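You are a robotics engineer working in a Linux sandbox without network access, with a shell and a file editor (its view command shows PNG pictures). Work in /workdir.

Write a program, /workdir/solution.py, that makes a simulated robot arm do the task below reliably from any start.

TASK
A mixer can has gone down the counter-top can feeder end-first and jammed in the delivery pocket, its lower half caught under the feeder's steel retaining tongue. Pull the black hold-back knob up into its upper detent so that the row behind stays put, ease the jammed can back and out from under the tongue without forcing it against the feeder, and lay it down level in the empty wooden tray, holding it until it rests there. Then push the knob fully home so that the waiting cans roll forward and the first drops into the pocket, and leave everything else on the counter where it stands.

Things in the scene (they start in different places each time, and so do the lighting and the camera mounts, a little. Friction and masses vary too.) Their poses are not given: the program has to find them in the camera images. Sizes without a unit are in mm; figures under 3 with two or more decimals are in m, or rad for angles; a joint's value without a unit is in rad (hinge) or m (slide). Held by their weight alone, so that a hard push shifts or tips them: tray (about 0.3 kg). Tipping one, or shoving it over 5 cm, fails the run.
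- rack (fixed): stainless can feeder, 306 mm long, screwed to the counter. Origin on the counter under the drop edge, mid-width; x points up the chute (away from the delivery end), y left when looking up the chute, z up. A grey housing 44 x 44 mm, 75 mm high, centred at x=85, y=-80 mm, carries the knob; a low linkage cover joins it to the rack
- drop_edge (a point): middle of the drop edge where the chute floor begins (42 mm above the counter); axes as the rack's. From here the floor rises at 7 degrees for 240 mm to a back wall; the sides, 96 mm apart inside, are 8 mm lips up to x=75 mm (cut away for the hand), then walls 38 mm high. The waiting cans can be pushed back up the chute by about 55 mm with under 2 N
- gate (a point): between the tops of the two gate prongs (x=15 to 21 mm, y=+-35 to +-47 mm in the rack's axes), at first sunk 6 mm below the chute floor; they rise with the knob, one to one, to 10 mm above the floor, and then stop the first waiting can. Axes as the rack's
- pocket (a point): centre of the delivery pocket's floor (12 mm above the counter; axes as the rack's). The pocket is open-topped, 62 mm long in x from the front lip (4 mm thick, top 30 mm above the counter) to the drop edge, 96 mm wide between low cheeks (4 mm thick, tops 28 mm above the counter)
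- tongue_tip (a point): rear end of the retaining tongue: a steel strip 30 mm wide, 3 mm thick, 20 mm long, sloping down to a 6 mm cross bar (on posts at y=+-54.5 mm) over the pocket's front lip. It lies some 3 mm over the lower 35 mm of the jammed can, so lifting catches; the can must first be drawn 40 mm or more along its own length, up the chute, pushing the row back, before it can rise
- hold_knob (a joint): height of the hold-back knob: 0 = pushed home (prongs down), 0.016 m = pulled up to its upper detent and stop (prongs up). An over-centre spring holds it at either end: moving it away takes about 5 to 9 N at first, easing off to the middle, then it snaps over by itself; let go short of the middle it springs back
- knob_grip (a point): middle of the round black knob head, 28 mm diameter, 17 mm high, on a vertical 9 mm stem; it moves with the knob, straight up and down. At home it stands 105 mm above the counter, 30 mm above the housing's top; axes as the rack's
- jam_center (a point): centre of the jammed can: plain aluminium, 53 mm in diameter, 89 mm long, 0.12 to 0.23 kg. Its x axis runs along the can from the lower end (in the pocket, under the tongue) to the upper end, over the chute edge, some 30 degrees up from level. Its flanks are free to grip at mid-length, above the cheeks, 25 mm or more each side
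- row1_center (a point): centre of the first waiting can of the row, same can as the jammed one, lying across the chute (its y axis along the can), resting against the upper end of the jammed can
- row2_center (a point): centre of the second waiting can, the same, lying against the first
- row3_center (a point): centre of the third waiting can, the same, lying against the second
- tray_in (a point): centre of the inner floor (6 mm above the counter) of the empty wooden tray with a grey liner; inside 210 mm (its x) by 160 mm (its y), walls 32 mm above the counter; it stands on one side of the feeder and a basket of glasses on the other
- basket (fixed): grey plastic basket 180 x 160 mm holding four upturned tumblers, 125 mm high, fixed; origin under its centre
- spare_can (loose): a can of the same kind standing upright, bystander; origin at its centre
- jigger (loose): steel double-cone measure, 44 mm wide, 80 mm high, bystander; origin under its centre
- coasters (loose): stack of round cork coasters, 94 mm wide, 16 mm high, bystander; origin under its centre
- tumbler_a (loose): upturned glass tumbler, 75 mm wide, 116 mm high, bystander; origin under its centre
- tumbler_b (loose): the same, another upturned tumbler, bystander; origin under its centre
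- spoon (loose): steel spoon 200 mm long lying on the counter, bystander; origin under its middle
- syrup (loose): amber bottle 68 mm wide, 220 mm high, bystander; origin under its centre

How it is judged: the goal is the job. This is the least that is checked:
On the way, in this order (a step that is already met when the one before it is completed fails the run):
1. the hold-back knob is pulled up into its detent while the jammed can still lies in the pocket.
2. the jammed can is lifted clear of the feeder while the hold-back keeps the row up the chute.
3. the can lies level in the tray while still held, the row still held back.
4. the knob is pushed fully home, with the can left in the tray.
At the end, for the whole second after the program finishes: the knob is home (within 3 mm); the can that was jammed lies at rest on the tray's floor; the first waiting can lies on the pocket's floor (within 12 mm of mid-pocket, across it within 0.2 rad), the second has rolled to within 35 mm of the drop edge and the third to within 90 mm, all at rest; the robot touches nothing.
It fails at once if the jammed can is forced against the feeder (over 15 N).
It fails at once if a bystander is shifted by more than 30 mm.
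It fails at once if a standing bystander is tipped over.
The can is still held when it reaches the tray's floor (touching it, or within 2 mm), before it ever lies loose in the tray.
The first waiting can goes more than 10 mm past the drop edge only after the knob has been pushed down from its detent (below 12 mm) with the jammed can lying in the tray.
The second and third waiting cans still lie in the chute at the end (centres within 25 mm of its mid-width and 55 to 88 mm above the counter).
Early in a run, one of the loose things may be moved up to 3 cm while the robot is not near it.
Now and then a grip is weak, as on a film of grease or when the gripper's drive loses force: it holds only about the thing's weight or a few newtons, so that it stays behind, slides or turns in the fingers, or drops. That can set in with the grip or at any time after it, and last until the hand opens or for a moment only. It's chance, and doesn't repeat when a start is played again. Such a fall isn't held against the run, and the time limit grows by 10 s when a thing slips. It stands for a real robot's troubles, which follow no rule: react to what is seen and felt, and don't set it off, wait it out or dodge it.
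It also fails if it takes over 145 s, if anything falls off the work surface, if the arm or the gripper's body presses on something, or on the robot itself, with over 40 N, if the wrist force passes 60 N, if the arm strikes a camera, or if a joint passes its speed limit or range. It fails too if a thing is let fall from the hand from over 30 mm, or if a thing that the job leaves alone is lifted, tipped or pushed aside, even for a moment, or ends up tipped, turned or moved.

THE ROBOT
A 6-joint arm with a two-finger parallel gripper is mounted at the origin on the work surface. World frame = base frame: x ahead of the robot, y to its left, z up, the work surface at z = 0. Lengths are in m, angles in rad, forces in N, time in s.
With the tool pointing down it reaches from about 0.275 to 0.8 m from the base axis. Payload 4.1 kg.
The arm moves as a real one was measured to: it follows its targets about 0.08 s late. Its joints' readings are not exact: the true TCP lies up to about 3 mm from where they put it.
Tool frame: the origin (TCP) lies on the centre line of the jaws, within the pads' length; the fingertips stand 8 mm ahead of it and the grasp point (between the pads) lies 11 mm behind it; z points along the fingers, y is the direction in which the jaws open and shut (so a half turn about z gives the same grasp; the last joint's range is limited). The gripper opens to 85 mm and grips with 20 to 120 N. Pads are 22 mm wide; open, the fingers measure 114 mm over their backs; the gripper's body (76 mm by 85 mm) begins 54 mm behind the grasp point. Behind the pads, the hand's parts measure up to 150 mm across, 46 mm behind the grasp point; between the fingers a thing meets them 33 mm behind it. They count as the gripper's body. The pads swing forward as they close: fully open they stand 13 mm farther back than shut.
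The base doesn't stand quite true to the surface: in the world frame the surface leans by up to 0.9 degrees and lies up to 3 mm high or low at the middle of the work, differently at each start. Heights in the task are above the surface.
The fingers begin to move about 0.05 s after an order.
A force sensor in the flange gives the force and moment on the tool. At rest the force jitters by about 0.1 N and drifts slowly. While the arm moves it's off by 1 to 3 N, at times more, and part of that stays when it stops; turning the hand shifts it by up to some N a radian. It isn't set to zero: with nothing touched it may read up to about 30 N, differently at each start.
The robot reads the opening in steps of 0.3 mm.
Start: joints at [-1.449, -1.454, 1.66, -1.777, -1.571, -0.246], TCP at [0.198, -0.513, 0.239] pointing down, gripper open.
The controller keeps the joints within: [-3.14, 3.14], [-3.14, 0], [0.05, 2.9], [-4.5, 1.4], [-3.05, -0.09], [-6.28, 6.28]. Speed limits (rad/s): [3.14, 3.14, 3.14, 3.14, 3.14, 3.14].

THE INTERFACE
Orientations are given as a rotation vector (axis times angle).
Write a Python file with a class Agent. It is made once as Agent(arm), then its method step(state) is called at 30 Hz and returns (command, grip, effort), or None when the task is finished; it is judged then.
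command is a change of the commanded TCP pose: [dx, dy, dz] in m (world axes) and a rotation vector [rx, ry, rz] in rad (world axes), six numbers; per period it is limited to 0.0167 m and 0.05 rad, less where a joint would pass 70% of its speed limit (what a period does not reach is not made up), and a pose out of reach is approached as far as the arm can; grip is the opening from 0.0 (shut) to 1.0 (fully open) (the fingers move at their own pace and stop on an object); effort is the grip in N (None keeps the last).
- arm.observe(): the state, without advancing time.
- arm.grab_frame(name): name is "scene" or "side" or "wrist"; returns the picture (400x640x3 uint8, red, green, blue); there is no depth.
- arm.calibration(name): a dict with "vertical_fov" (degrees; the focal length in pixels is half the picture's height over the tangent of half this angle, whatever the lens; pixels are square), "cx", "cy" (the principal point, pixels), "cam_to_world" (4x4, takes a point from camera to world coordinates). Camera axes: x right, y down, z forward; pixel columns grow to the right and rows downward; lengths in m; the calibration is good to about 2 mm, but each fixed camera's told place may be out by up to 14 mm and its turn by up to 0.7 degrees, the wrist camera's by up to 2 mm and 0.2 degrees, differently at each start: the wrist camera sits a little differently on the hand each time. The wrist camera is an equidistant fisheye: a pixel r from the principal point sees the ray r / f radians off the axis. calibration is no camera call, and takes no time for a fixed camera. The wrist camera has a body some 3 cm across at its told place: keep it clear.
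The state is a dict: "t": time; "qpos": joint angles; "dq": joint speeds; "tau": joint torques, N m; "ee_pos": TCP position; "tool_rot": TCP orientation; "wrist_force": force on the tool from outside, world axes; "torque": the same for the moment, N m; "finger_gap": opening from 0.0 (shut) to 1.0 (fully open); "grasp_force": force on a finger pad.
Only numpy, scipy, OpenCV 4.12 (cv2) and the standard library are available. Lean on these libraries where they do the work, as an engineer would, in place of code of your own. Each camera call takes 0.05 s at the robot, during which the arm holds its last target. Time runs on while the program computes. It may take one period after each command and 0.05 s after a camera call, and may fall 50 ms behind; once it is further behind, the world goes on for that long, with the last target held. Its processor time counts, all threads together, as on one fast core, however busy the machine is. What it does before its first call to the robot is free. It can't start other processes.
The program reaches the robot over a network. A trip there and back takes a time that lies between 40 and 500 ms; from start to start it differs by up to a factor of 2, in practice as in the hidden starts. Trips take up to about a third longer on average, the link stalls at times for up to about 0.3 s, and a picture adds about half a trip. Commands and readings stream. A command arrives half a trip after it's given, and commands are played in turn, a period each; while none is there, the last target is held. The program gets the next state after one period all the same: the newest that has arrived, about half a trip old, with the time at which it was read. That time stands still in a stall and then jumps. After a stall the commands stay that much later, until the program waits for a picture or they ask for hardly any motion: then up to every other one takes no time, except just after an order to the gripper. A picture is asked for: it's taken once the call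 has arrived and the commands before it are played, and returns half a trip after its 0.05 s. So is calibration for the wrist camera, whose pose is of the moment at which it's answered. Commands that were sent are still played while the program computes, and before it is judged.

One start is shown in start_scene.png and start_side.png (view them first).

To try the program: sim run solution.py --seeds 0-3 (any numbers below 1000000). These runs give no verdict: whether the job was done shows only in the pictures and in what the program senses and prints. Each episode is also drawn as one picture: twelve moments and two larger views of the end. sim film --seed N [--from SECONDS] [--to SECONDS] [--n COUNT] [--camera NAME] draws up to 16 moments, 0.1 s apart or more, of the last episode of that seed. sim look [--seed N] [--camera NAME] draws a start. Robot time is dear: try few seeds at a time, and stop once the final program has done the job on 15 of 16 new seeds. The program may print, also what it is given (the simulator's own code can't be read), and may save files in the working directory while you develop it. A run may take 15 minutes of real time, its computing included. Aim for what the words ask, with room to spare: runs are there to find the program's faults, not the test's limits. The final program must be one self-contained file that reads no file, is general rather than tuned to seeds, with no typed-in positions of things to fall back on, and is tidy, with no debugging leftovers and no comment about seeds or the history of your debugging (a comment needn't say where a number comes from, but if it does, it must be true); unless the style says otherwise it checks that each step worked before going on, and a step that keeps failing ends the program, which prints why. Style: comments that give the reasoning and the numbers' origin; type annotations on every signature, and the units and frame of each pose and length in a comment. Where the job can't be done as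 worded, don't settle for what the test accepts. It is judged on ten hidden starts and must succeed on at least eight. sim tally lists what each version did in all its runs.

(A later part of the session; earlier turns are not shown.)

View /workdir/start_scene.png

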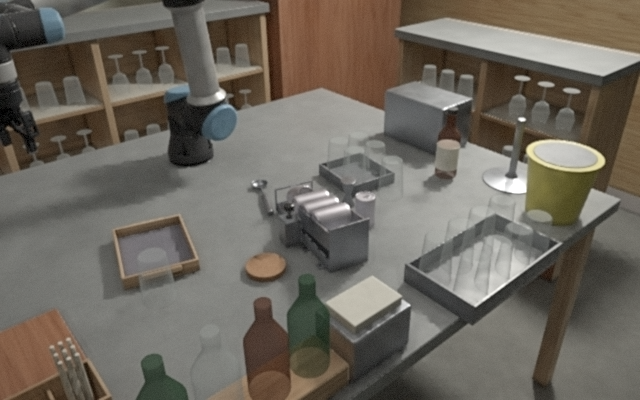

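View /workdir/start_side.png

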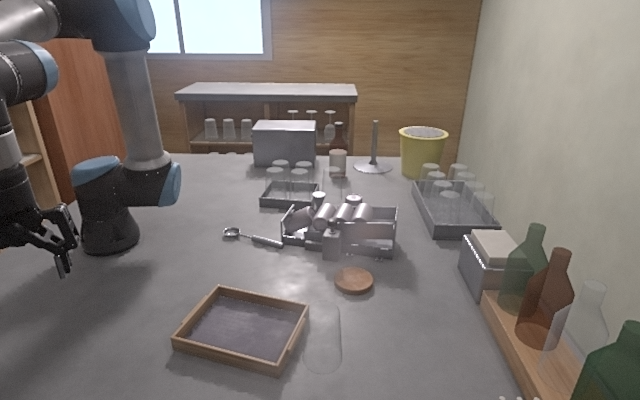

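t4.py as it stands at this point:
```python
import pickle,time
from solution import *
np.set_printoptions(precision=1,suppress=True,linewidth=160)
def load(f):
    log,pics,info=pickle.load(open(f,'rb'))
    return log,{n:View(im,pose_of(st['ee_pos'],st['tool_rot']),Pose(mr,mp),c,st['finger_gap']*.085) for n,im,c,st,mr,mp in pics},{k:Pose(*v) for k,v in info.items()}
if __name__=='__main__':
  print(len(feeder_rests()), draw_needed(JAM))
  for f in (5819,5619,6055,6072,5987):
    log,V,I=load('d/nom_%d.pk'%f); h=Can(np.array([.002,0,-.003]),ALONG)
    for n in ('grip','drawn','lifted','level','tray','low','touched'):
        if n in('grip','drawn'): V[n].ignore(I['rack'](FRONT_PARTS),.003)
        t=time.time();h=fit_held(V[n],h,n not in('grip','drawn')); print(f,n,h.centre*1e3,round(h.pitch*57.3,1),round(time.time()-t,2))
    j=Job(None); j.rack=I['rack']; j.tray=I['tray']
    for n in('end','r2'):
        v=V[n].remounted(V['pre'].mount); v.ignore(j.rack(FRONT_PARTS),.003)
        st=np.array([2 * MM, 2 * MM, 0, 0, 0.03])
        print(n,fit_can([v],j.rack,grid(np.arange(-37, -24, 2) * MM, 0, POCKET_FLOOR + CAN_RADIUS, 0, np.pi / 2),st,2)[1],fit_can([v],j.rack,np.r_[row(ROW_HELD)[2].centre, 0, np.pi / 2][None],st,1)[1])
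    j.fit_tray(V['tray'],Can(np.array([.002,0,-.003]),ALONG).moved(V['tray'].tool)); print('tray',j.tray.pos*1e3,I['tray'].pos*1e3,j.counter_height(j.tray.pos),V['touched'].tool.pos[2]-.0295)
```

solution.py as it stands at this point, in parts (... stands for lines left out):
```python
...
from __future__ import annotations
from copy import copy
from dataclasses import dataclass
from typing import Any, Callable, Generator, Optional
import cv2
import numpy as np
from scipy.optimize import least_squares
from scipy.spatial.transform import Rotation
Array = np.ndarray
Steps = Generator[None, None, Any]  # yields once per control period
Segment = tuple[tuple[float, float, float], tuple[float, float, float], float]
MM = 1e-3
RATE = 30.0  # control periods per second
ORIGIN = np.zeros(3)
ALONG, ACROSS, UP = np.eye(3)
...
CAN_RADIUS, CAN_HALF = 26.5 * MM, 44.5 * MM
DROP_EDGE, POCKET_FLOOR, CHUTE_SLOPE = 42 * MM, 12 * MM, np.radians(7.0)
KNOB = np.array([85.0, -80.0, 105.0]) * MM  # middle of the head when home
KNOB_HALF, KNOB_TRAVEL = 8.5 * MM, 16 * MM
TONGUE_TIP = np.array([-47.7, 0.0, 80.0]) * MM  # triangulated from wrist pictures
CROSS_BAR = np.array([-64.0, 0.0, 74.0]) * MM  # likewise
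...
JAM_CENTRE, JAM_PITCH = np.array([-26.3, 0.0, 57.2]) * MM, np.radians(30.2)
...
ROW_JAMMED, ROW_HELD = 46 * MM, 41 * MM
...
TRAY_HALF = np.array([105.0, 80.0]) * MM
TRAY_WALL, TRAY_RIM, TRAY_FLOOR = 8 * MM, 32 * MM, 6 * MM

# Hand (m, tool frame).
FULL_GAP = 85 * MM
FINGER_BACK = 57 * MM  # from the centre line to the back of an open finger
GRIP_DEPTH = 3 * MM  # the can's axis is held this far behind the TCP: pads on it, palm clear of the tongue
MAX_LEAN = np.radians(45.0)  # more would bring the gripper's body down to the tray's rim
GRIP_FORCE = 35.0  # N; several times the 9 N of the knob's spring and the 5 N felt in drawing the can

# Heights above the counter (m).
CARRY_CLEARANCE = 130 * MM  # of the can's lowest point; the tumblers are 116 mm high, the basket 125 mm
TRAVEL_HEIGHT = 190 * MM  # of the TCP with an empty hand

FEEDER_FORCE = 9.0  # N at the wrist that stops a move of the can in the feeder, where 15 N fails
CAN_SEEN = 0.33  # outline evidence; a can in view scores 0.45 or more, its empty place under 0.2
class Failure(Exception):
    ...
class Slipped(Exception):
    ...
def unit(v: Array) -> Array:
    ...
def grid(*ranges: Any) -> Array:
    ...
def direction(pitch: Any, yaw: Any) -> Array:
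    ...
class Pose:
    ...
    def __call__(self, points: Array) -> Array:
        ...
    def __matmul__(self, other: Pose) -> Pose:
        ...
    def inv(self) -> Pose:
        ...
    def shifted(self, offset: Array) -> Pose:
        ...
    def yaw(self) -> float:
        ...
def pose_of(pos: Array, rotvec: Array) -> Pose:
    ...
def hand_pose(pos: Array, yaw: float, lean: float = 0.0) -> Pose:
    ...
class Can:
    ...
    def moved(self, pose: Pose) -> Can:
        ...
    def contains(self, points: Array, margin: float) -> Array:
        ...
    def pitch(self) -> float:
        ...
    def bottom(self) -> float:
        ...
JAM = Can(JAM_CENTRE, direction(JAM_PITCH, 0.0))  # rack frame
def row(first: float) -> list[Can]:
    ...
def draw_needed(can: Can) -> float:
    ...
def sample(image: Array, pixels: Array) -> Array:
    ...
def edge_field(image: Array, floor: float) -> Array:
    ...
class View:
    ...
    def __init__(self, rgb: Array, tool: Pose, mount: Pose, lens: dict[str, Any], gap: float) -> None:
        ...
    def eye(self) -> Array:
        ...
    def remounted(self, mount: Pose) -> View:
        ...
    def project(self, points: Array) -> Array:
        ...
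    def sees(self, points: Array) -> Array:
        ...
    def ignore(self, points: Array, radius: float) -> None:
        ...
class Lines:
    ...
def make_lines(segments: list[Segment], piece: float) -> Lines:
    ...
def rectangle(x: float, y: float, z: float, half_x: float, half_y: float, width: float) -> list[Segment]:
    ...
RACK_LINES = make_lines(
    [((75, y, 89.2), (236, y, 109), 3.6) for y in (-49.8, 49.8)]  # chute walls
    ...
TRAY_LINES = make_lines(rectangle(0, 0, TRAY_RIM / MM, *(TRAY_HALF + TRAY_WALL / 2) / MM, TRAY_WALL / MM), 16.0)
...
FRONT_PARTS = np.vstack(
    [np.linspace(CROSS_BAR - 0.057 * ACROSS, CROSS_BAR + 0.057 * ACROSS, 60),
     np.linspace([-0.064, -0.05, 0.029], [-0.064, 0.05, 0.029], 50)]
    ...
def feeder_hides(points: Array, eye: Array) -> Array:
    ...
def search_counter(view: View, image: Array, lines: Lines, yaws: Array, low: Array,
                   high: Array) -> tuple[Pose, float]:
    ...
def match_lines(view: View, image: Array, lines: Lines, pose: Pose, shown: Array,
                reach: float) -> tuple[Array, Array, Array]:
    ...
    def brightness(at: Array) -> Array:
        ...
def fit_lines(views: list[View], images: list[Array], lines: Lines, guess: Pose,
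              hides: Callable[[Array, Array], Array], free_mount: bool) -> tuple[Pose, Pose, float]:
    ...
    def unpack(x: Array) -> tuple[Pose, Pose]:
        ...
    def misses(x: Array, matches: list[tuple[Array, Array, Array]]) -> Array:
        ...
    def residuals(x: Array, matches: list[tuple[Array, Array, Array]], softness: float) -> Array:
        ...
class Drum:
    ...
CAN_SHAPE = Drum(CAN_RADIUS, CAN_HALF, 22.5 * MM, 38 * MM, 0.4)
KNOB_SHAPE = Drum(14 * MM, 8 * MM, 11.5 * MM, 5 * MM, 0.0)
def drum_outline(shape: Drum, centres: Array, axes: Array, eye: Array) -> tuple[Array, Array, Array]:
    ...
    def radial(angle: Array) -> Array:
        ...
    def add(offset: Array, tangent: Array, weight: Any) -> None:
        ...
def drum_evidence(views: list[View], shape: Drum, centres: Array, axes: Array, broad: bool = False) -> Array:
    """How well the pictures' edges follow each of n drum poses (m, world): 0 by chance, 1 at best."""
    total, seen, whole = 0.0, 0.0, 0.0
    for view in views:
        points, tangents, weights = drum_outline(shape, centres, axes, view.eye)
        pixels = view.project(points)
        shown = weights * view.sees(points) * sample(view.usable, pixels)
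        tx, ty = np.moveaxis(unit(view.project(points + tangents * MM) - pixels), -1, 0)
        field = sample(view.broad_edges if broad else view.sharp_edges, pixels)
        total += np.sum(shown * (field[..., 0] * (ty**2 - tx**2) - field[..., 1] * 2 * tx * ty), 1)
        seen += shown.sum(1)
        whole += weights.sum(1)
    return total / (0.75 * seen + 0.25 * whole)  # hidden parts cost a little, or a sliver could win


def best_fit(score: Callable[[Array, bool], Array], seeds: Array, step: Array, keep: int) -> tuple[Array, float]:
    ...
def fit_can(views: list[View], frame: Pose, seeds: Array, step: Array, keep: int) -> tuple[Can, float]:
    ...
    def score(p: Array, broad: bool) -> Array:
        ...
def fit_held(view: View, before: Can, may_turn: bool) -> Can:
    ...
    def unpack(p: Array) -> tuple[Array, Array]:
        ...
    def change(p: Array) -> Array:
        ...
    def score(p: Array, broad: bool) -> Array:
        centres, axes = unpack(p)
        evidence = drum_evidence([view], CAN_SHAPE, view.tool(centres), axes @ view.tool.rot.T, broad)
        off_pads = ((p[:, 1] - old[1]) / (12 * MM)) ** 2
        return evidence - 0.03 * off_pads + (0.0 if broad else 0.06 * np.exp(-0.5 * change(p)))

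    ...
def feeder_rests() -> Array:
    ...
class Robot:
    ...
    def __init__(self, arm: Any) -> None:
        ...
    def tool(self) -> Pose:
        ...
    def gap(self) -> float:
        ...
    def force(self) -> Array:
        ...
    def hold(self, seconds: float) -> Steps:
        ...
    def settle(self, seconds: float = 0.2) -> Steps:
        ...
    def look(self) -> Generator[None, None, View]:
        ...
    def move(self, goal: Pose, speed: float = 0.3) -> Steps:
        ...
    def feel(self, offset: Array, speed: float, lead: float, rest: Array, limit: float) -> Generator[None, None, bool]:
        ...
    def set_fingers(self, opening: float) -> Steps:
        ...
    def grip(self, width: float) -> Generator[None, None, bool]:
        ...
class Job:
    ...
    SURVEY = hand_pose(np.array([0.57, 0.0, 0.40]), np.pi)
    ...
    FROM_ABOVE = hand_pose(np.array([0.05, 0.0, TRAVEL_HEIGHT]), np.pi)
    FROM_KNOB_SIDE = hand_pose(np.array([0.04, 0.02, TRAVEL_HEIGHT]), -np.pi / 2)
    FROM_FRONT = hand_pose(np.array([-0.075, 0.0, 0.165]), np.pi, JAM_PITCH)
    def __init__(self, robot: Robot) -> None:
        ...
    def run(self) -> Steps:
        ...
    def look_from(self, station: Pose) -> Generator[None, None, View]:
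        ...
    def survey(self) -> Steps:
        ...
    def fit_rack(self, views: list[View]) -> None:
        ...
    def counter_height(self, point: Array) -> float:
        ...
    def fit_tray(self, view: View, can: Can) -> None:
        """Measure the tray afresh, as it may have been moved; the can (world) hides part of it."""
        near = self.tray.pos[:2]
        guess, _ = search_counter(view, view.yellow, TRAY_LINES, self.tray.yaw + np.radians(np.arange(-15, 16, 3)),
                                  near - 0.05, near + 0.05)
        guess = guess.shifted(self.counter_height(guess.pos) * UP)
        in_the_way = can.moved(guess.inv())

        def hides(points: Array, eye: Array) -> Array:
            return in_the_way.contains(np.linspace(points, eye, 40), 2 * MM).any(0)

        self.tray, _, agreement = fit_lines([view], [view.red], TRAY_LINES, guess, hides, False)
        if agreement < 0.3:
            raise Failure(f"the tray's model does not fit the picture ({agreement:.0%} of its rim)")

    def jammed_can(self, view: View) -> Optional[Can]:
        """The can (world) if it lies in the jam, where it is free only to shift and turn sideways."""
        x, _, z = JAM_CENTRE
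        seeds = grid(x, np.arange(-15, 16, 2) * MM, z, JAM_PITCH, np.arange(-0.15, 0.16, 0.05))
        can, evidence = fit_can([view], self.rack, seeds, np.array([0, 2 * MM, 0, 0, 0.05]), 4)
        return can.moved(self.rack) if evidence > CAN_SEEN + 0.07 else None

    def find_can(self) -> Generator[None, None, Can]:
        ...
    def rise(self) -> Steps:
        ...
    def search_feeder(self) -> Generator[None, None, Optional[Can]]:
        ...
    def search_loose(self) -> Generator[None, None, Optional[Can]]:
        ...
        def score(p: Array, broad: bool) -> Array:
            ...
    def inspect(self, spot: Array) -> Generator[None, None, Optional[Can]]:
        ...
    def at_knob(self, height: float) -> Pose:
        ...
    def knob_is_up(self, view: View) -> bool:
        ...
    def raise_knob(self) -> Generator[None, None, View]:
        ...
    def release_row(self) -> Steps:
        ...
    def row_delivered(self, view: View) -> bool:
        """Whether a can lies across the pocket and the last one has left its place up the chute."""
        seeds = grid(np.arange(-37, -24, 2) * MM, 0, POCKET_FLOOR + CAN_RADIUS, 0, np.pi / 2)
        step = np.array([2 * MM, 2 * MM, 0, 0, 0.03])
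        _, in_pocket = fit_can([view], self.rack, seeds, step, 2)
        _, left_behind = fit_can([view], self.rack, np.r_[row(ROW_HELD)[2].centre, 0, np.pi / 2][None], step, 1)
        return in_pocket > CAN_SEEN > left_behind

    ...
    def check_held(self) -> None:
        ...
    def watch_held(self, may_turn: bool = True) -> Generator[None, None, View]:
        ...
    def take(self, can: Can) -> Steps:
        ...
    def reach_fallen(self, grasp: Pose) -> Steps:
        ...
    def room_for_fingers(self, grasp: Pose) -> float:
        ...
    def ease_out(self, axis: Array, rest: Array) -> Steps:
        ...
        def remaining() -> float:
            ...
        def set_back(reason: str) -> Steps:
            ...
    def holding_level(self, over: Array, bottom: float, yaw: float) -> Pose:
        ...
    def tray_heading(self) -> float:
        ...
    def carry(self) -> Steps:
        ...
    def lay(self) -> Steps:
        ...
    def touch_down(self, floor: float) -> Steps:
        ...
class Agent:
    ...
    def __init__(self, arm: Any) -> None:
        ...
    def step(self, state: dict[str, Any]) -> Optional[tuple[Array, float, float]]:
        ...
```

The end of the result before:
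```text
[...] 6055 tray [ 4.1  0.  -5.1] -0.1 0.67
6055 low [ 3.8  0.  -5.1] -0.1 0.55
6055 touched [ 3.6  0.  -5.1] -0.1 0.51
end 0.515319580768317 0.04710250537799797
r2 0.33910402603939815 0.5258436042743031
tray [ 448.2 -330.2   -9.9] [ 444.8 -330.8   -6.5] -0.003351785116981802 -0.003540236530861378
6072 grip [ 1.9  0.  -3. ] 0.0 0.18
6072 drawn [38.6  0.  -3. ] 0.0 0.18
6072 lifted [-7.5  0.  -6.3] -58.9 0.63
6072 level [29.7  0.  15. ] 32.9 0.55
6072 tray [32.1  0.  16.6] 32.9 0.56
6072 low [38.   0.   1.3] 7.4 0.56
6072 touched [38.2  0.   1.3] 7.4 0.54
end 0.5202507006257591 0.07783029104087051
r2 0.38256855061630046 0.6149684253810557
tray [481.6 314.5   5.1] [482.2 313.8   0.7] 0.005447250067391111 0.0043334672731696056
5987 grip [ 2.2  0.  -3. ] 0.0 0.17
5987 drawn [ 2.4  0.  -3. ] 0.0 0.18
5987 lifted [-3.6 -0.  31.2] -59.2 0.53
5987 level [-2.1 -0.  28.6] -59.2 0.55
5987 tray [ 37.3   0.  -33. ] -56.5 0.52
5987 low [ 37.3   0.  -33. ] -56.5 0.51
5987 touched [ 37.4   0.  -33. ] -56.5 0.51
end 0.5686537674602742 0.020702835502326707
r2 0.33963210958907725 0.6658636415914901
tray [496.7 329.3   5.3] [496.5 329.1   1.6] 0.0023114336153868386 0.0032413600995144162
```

```bash
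cd /workdir; python3 - <<'E'
s=open('solution.py').read()
s=s.replace('''        tx, ty = np.moveaxis(unit(view.project(points + tangents * MM) - pixels), -1, 0)
        field = sample(view.broad_edges if broad else view.sharp_edges, pixels)
        total += np.sum(shown * (field[..., 0] * (ty**2 - tx**2) - field[..., 1] * 2 * tx * ty), 1)
''','''        tx, ty = np.moveaxis(unit(view.project(points + tangents * MM) - pixels), -1, 0)
        field = sample(view.broad_edges if broad else view.sharp_edges, pixels)
        agreement = field[..., 0] * (ty**2 - tx**2) - field[..., 1] * 2 * tx * ty
        # An edge that runs along the sight line shrinks to a dot and proves little.
        length = np.sqrt(np.maximum(1 - np.sum(unit(points - view.eye) * tangents, -1) ** 2, 0))
        total += np.sum(shown * agreement * np.minimum(length / 0.8, 1), 1)
''')
s=s.replace('''        off_pads = ((p[:, 1] - old[1]) / (12 * MM)) ** 2
        return evidence - 0.03 * off_pads + (0.0 if broad else 0.06 * np.exp(-0.5 * change(p)))
''','''        to_palm = PALM - centres[:, None]
        along, across = (np.abs(np.sum(to_palm * way[:, None], -1)) for way in (axes, np.cross(axes, ACROSS)))
        in_palm = np.any((along < CAN_HALF - 3 * MM) & (across < CAN_RADIUS - 3 * MM), 1)
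        drift = ((p[:, 1] - old[1]) / (12 * MM)) ** 2 + (p[:, 2] - old[2]) ** 2
        return evidence - in_palm - 0.03 * drift + (0.0 if broad else 0.06 * np.exp(-0.5 * change(p)))
''')
s=s.replace('''MAX_LEAN =''','''PALM = np.array([[-15.0, 0, -44], [0, 0, -44], [15, 0, -44]]) * MM  # where a thing between the fingers meets the hand
MAX_LEAN =''')
s=s.replace('''        self.tray, _, agreement = fit_lines([view], [view.red], TRAY_LINES, guess, hides, False)
        if agreement < 0.3:
            raise Failure(f"the tray's model does not fit the picture ({agreement:.0%} of its rim)")
''','''        tray, _, agreement = fit_lines([view], [view.red], TRAY_LINES, guess, hides, False)
        if agreement < 0.3:
            raise Failure(f"the tray's model does not fit the picture ({agreement:.0%} of its rim)")
        # One picture gives its height less well than the counter's plane does.
        self.tray = Pose(self.rack.rot @ pose_of(ORIGIN, (tray.yaw - self.rack.yaw) * UP).rot,
                         np.r_[tray.pos[:2], self.counter_height(tray.pos)])
''')
s=s.replace("return in_pocket > CAN_SEEN > left_behind","return in_pocket > max(CAN_SEEN, left_behind + 0.2)")
open('solution.py','w').write(s)
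E
python3 t4.py
```

```text
335 0.04447337402136007
5819 grip [ 1.7  0.  -3. ] 0.0 0.2
5819 drawn [40.4  0.  -3. ] 0.0 0.2
5819 lifted [33.4  0.  19.9] 26.3 0.7
5819 level [29.8  0.  17.3] 32.6 0.66
5819 tray [32.5  0.  19. ] 32.6 0.64
5819 low [39.3  0.   1.4] 5.9 0.66
5819 touched [38.7  0.   1.3] 5.9 0.73
end 0.5401435363701723 0.0777514864444455
r2 0.31057629420206045 0.7030856684967071
tray [ 501.3 -326.8    3.3] [ 501.3 -326.7    1.1] 0.00332744074847358 0.004514630892731665
5619 grip [ 2.7  0.  -3. ] 0.0 0.22
5619 drawn [39.1  0.  -3. ] 0.0 0.23
5619 lifted [33.2  0.  19.9] 27.7 0.66
5619 level [32.1  0.  19.3] 27.7 0.65
5619 tray [33.1  0.  19.8] 27.7 0.6
5619 low [39.3  0.   2.1] 5.9 0.59
5619 touched [39.6  0.   2.2] 5.9 0.59
end 0.5352500040531507 0.05583693777690505
r2 0.3709833034518835 0.4992476838985915
tray [ 484.3 -337.4   -2.2] [ 482.5 -337.2   -6.7] -0.002150855492888682 -0.0005219718194050954
6055 grip [ 3.3  0.  -3. ] 0.0 0.21
6055 drawn [ 3.5  0.  -3. ] 0.0 0.2
6055 lifted [ 4.1  0.  -3. ] 0.0 0.6
6055 level [ 3.1  0.  -3. ] 0.0 0.6
6055 tray [ 3.8  0.  -3. ] 0.0 0.62
6055 low [ 3.5  0.  -3. ] 0.0 0.62
6055 touched [ 3.3  0.  -3. ] 0.0 0.66
end 0.49869814088740216 0.024893232810702492
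r2 0.3126117737562177 0.5072349774514802
tray [ 448.2 -330.2   -3.4] [ 444.8 -330.8   -6.5] -0.00335075201761823 -0.003540236530861378
6072 grip [ 2.1  0.  -3. ] 0.0 0.2
6072 drawn [38.3  0.  -3. ] 0.0 0.2
6072 lifted [32.   0.  15.8] 27.7 0.59
6072 level [29.8  0.  14.6] 27.7 0.59
6072 tray [30.1  0.  19.8] 34.2 0.62
6072 low [38.   0.   1.5] 7.5 0.6
6072 touched [38.2  0.   1.5] 7.5 0.59
end 0.5021585763208928 0.055038423936927545
r2 0.33805219551637594 0.5929030747089055
tray [481.6 314.5   5.4] [482.2 313.8   0.7] 0.0054472733744200825 0.0043334672731696056
5987 grip [ 2.3  0.  -3. ] 0.0 0.2
5987 drawn [ 2.4  0.  -3. ] 0.0 0.21
5987 lifted [ 2.8  0.  -3. ] 0.0 0.65
5987 level [ 2.5  0.  -3. ] 0.0 0.6
5987 tray [ 2.  0. -3.] 0.0 0.6
5987 low [ 2.2  0.  -3. ] 0.0 0.59
5987 touched [ 1.9  0.  -3. ] 0.0 0.55
end 0.5555684866336555 -0.00692577049890982
r2 0.31302880122783333 0.6472443286367418
tray [496.7 329.3   2.3] [496.5 329.1   1.6] 0.0023112134577453454 0.0032413600995144162
```

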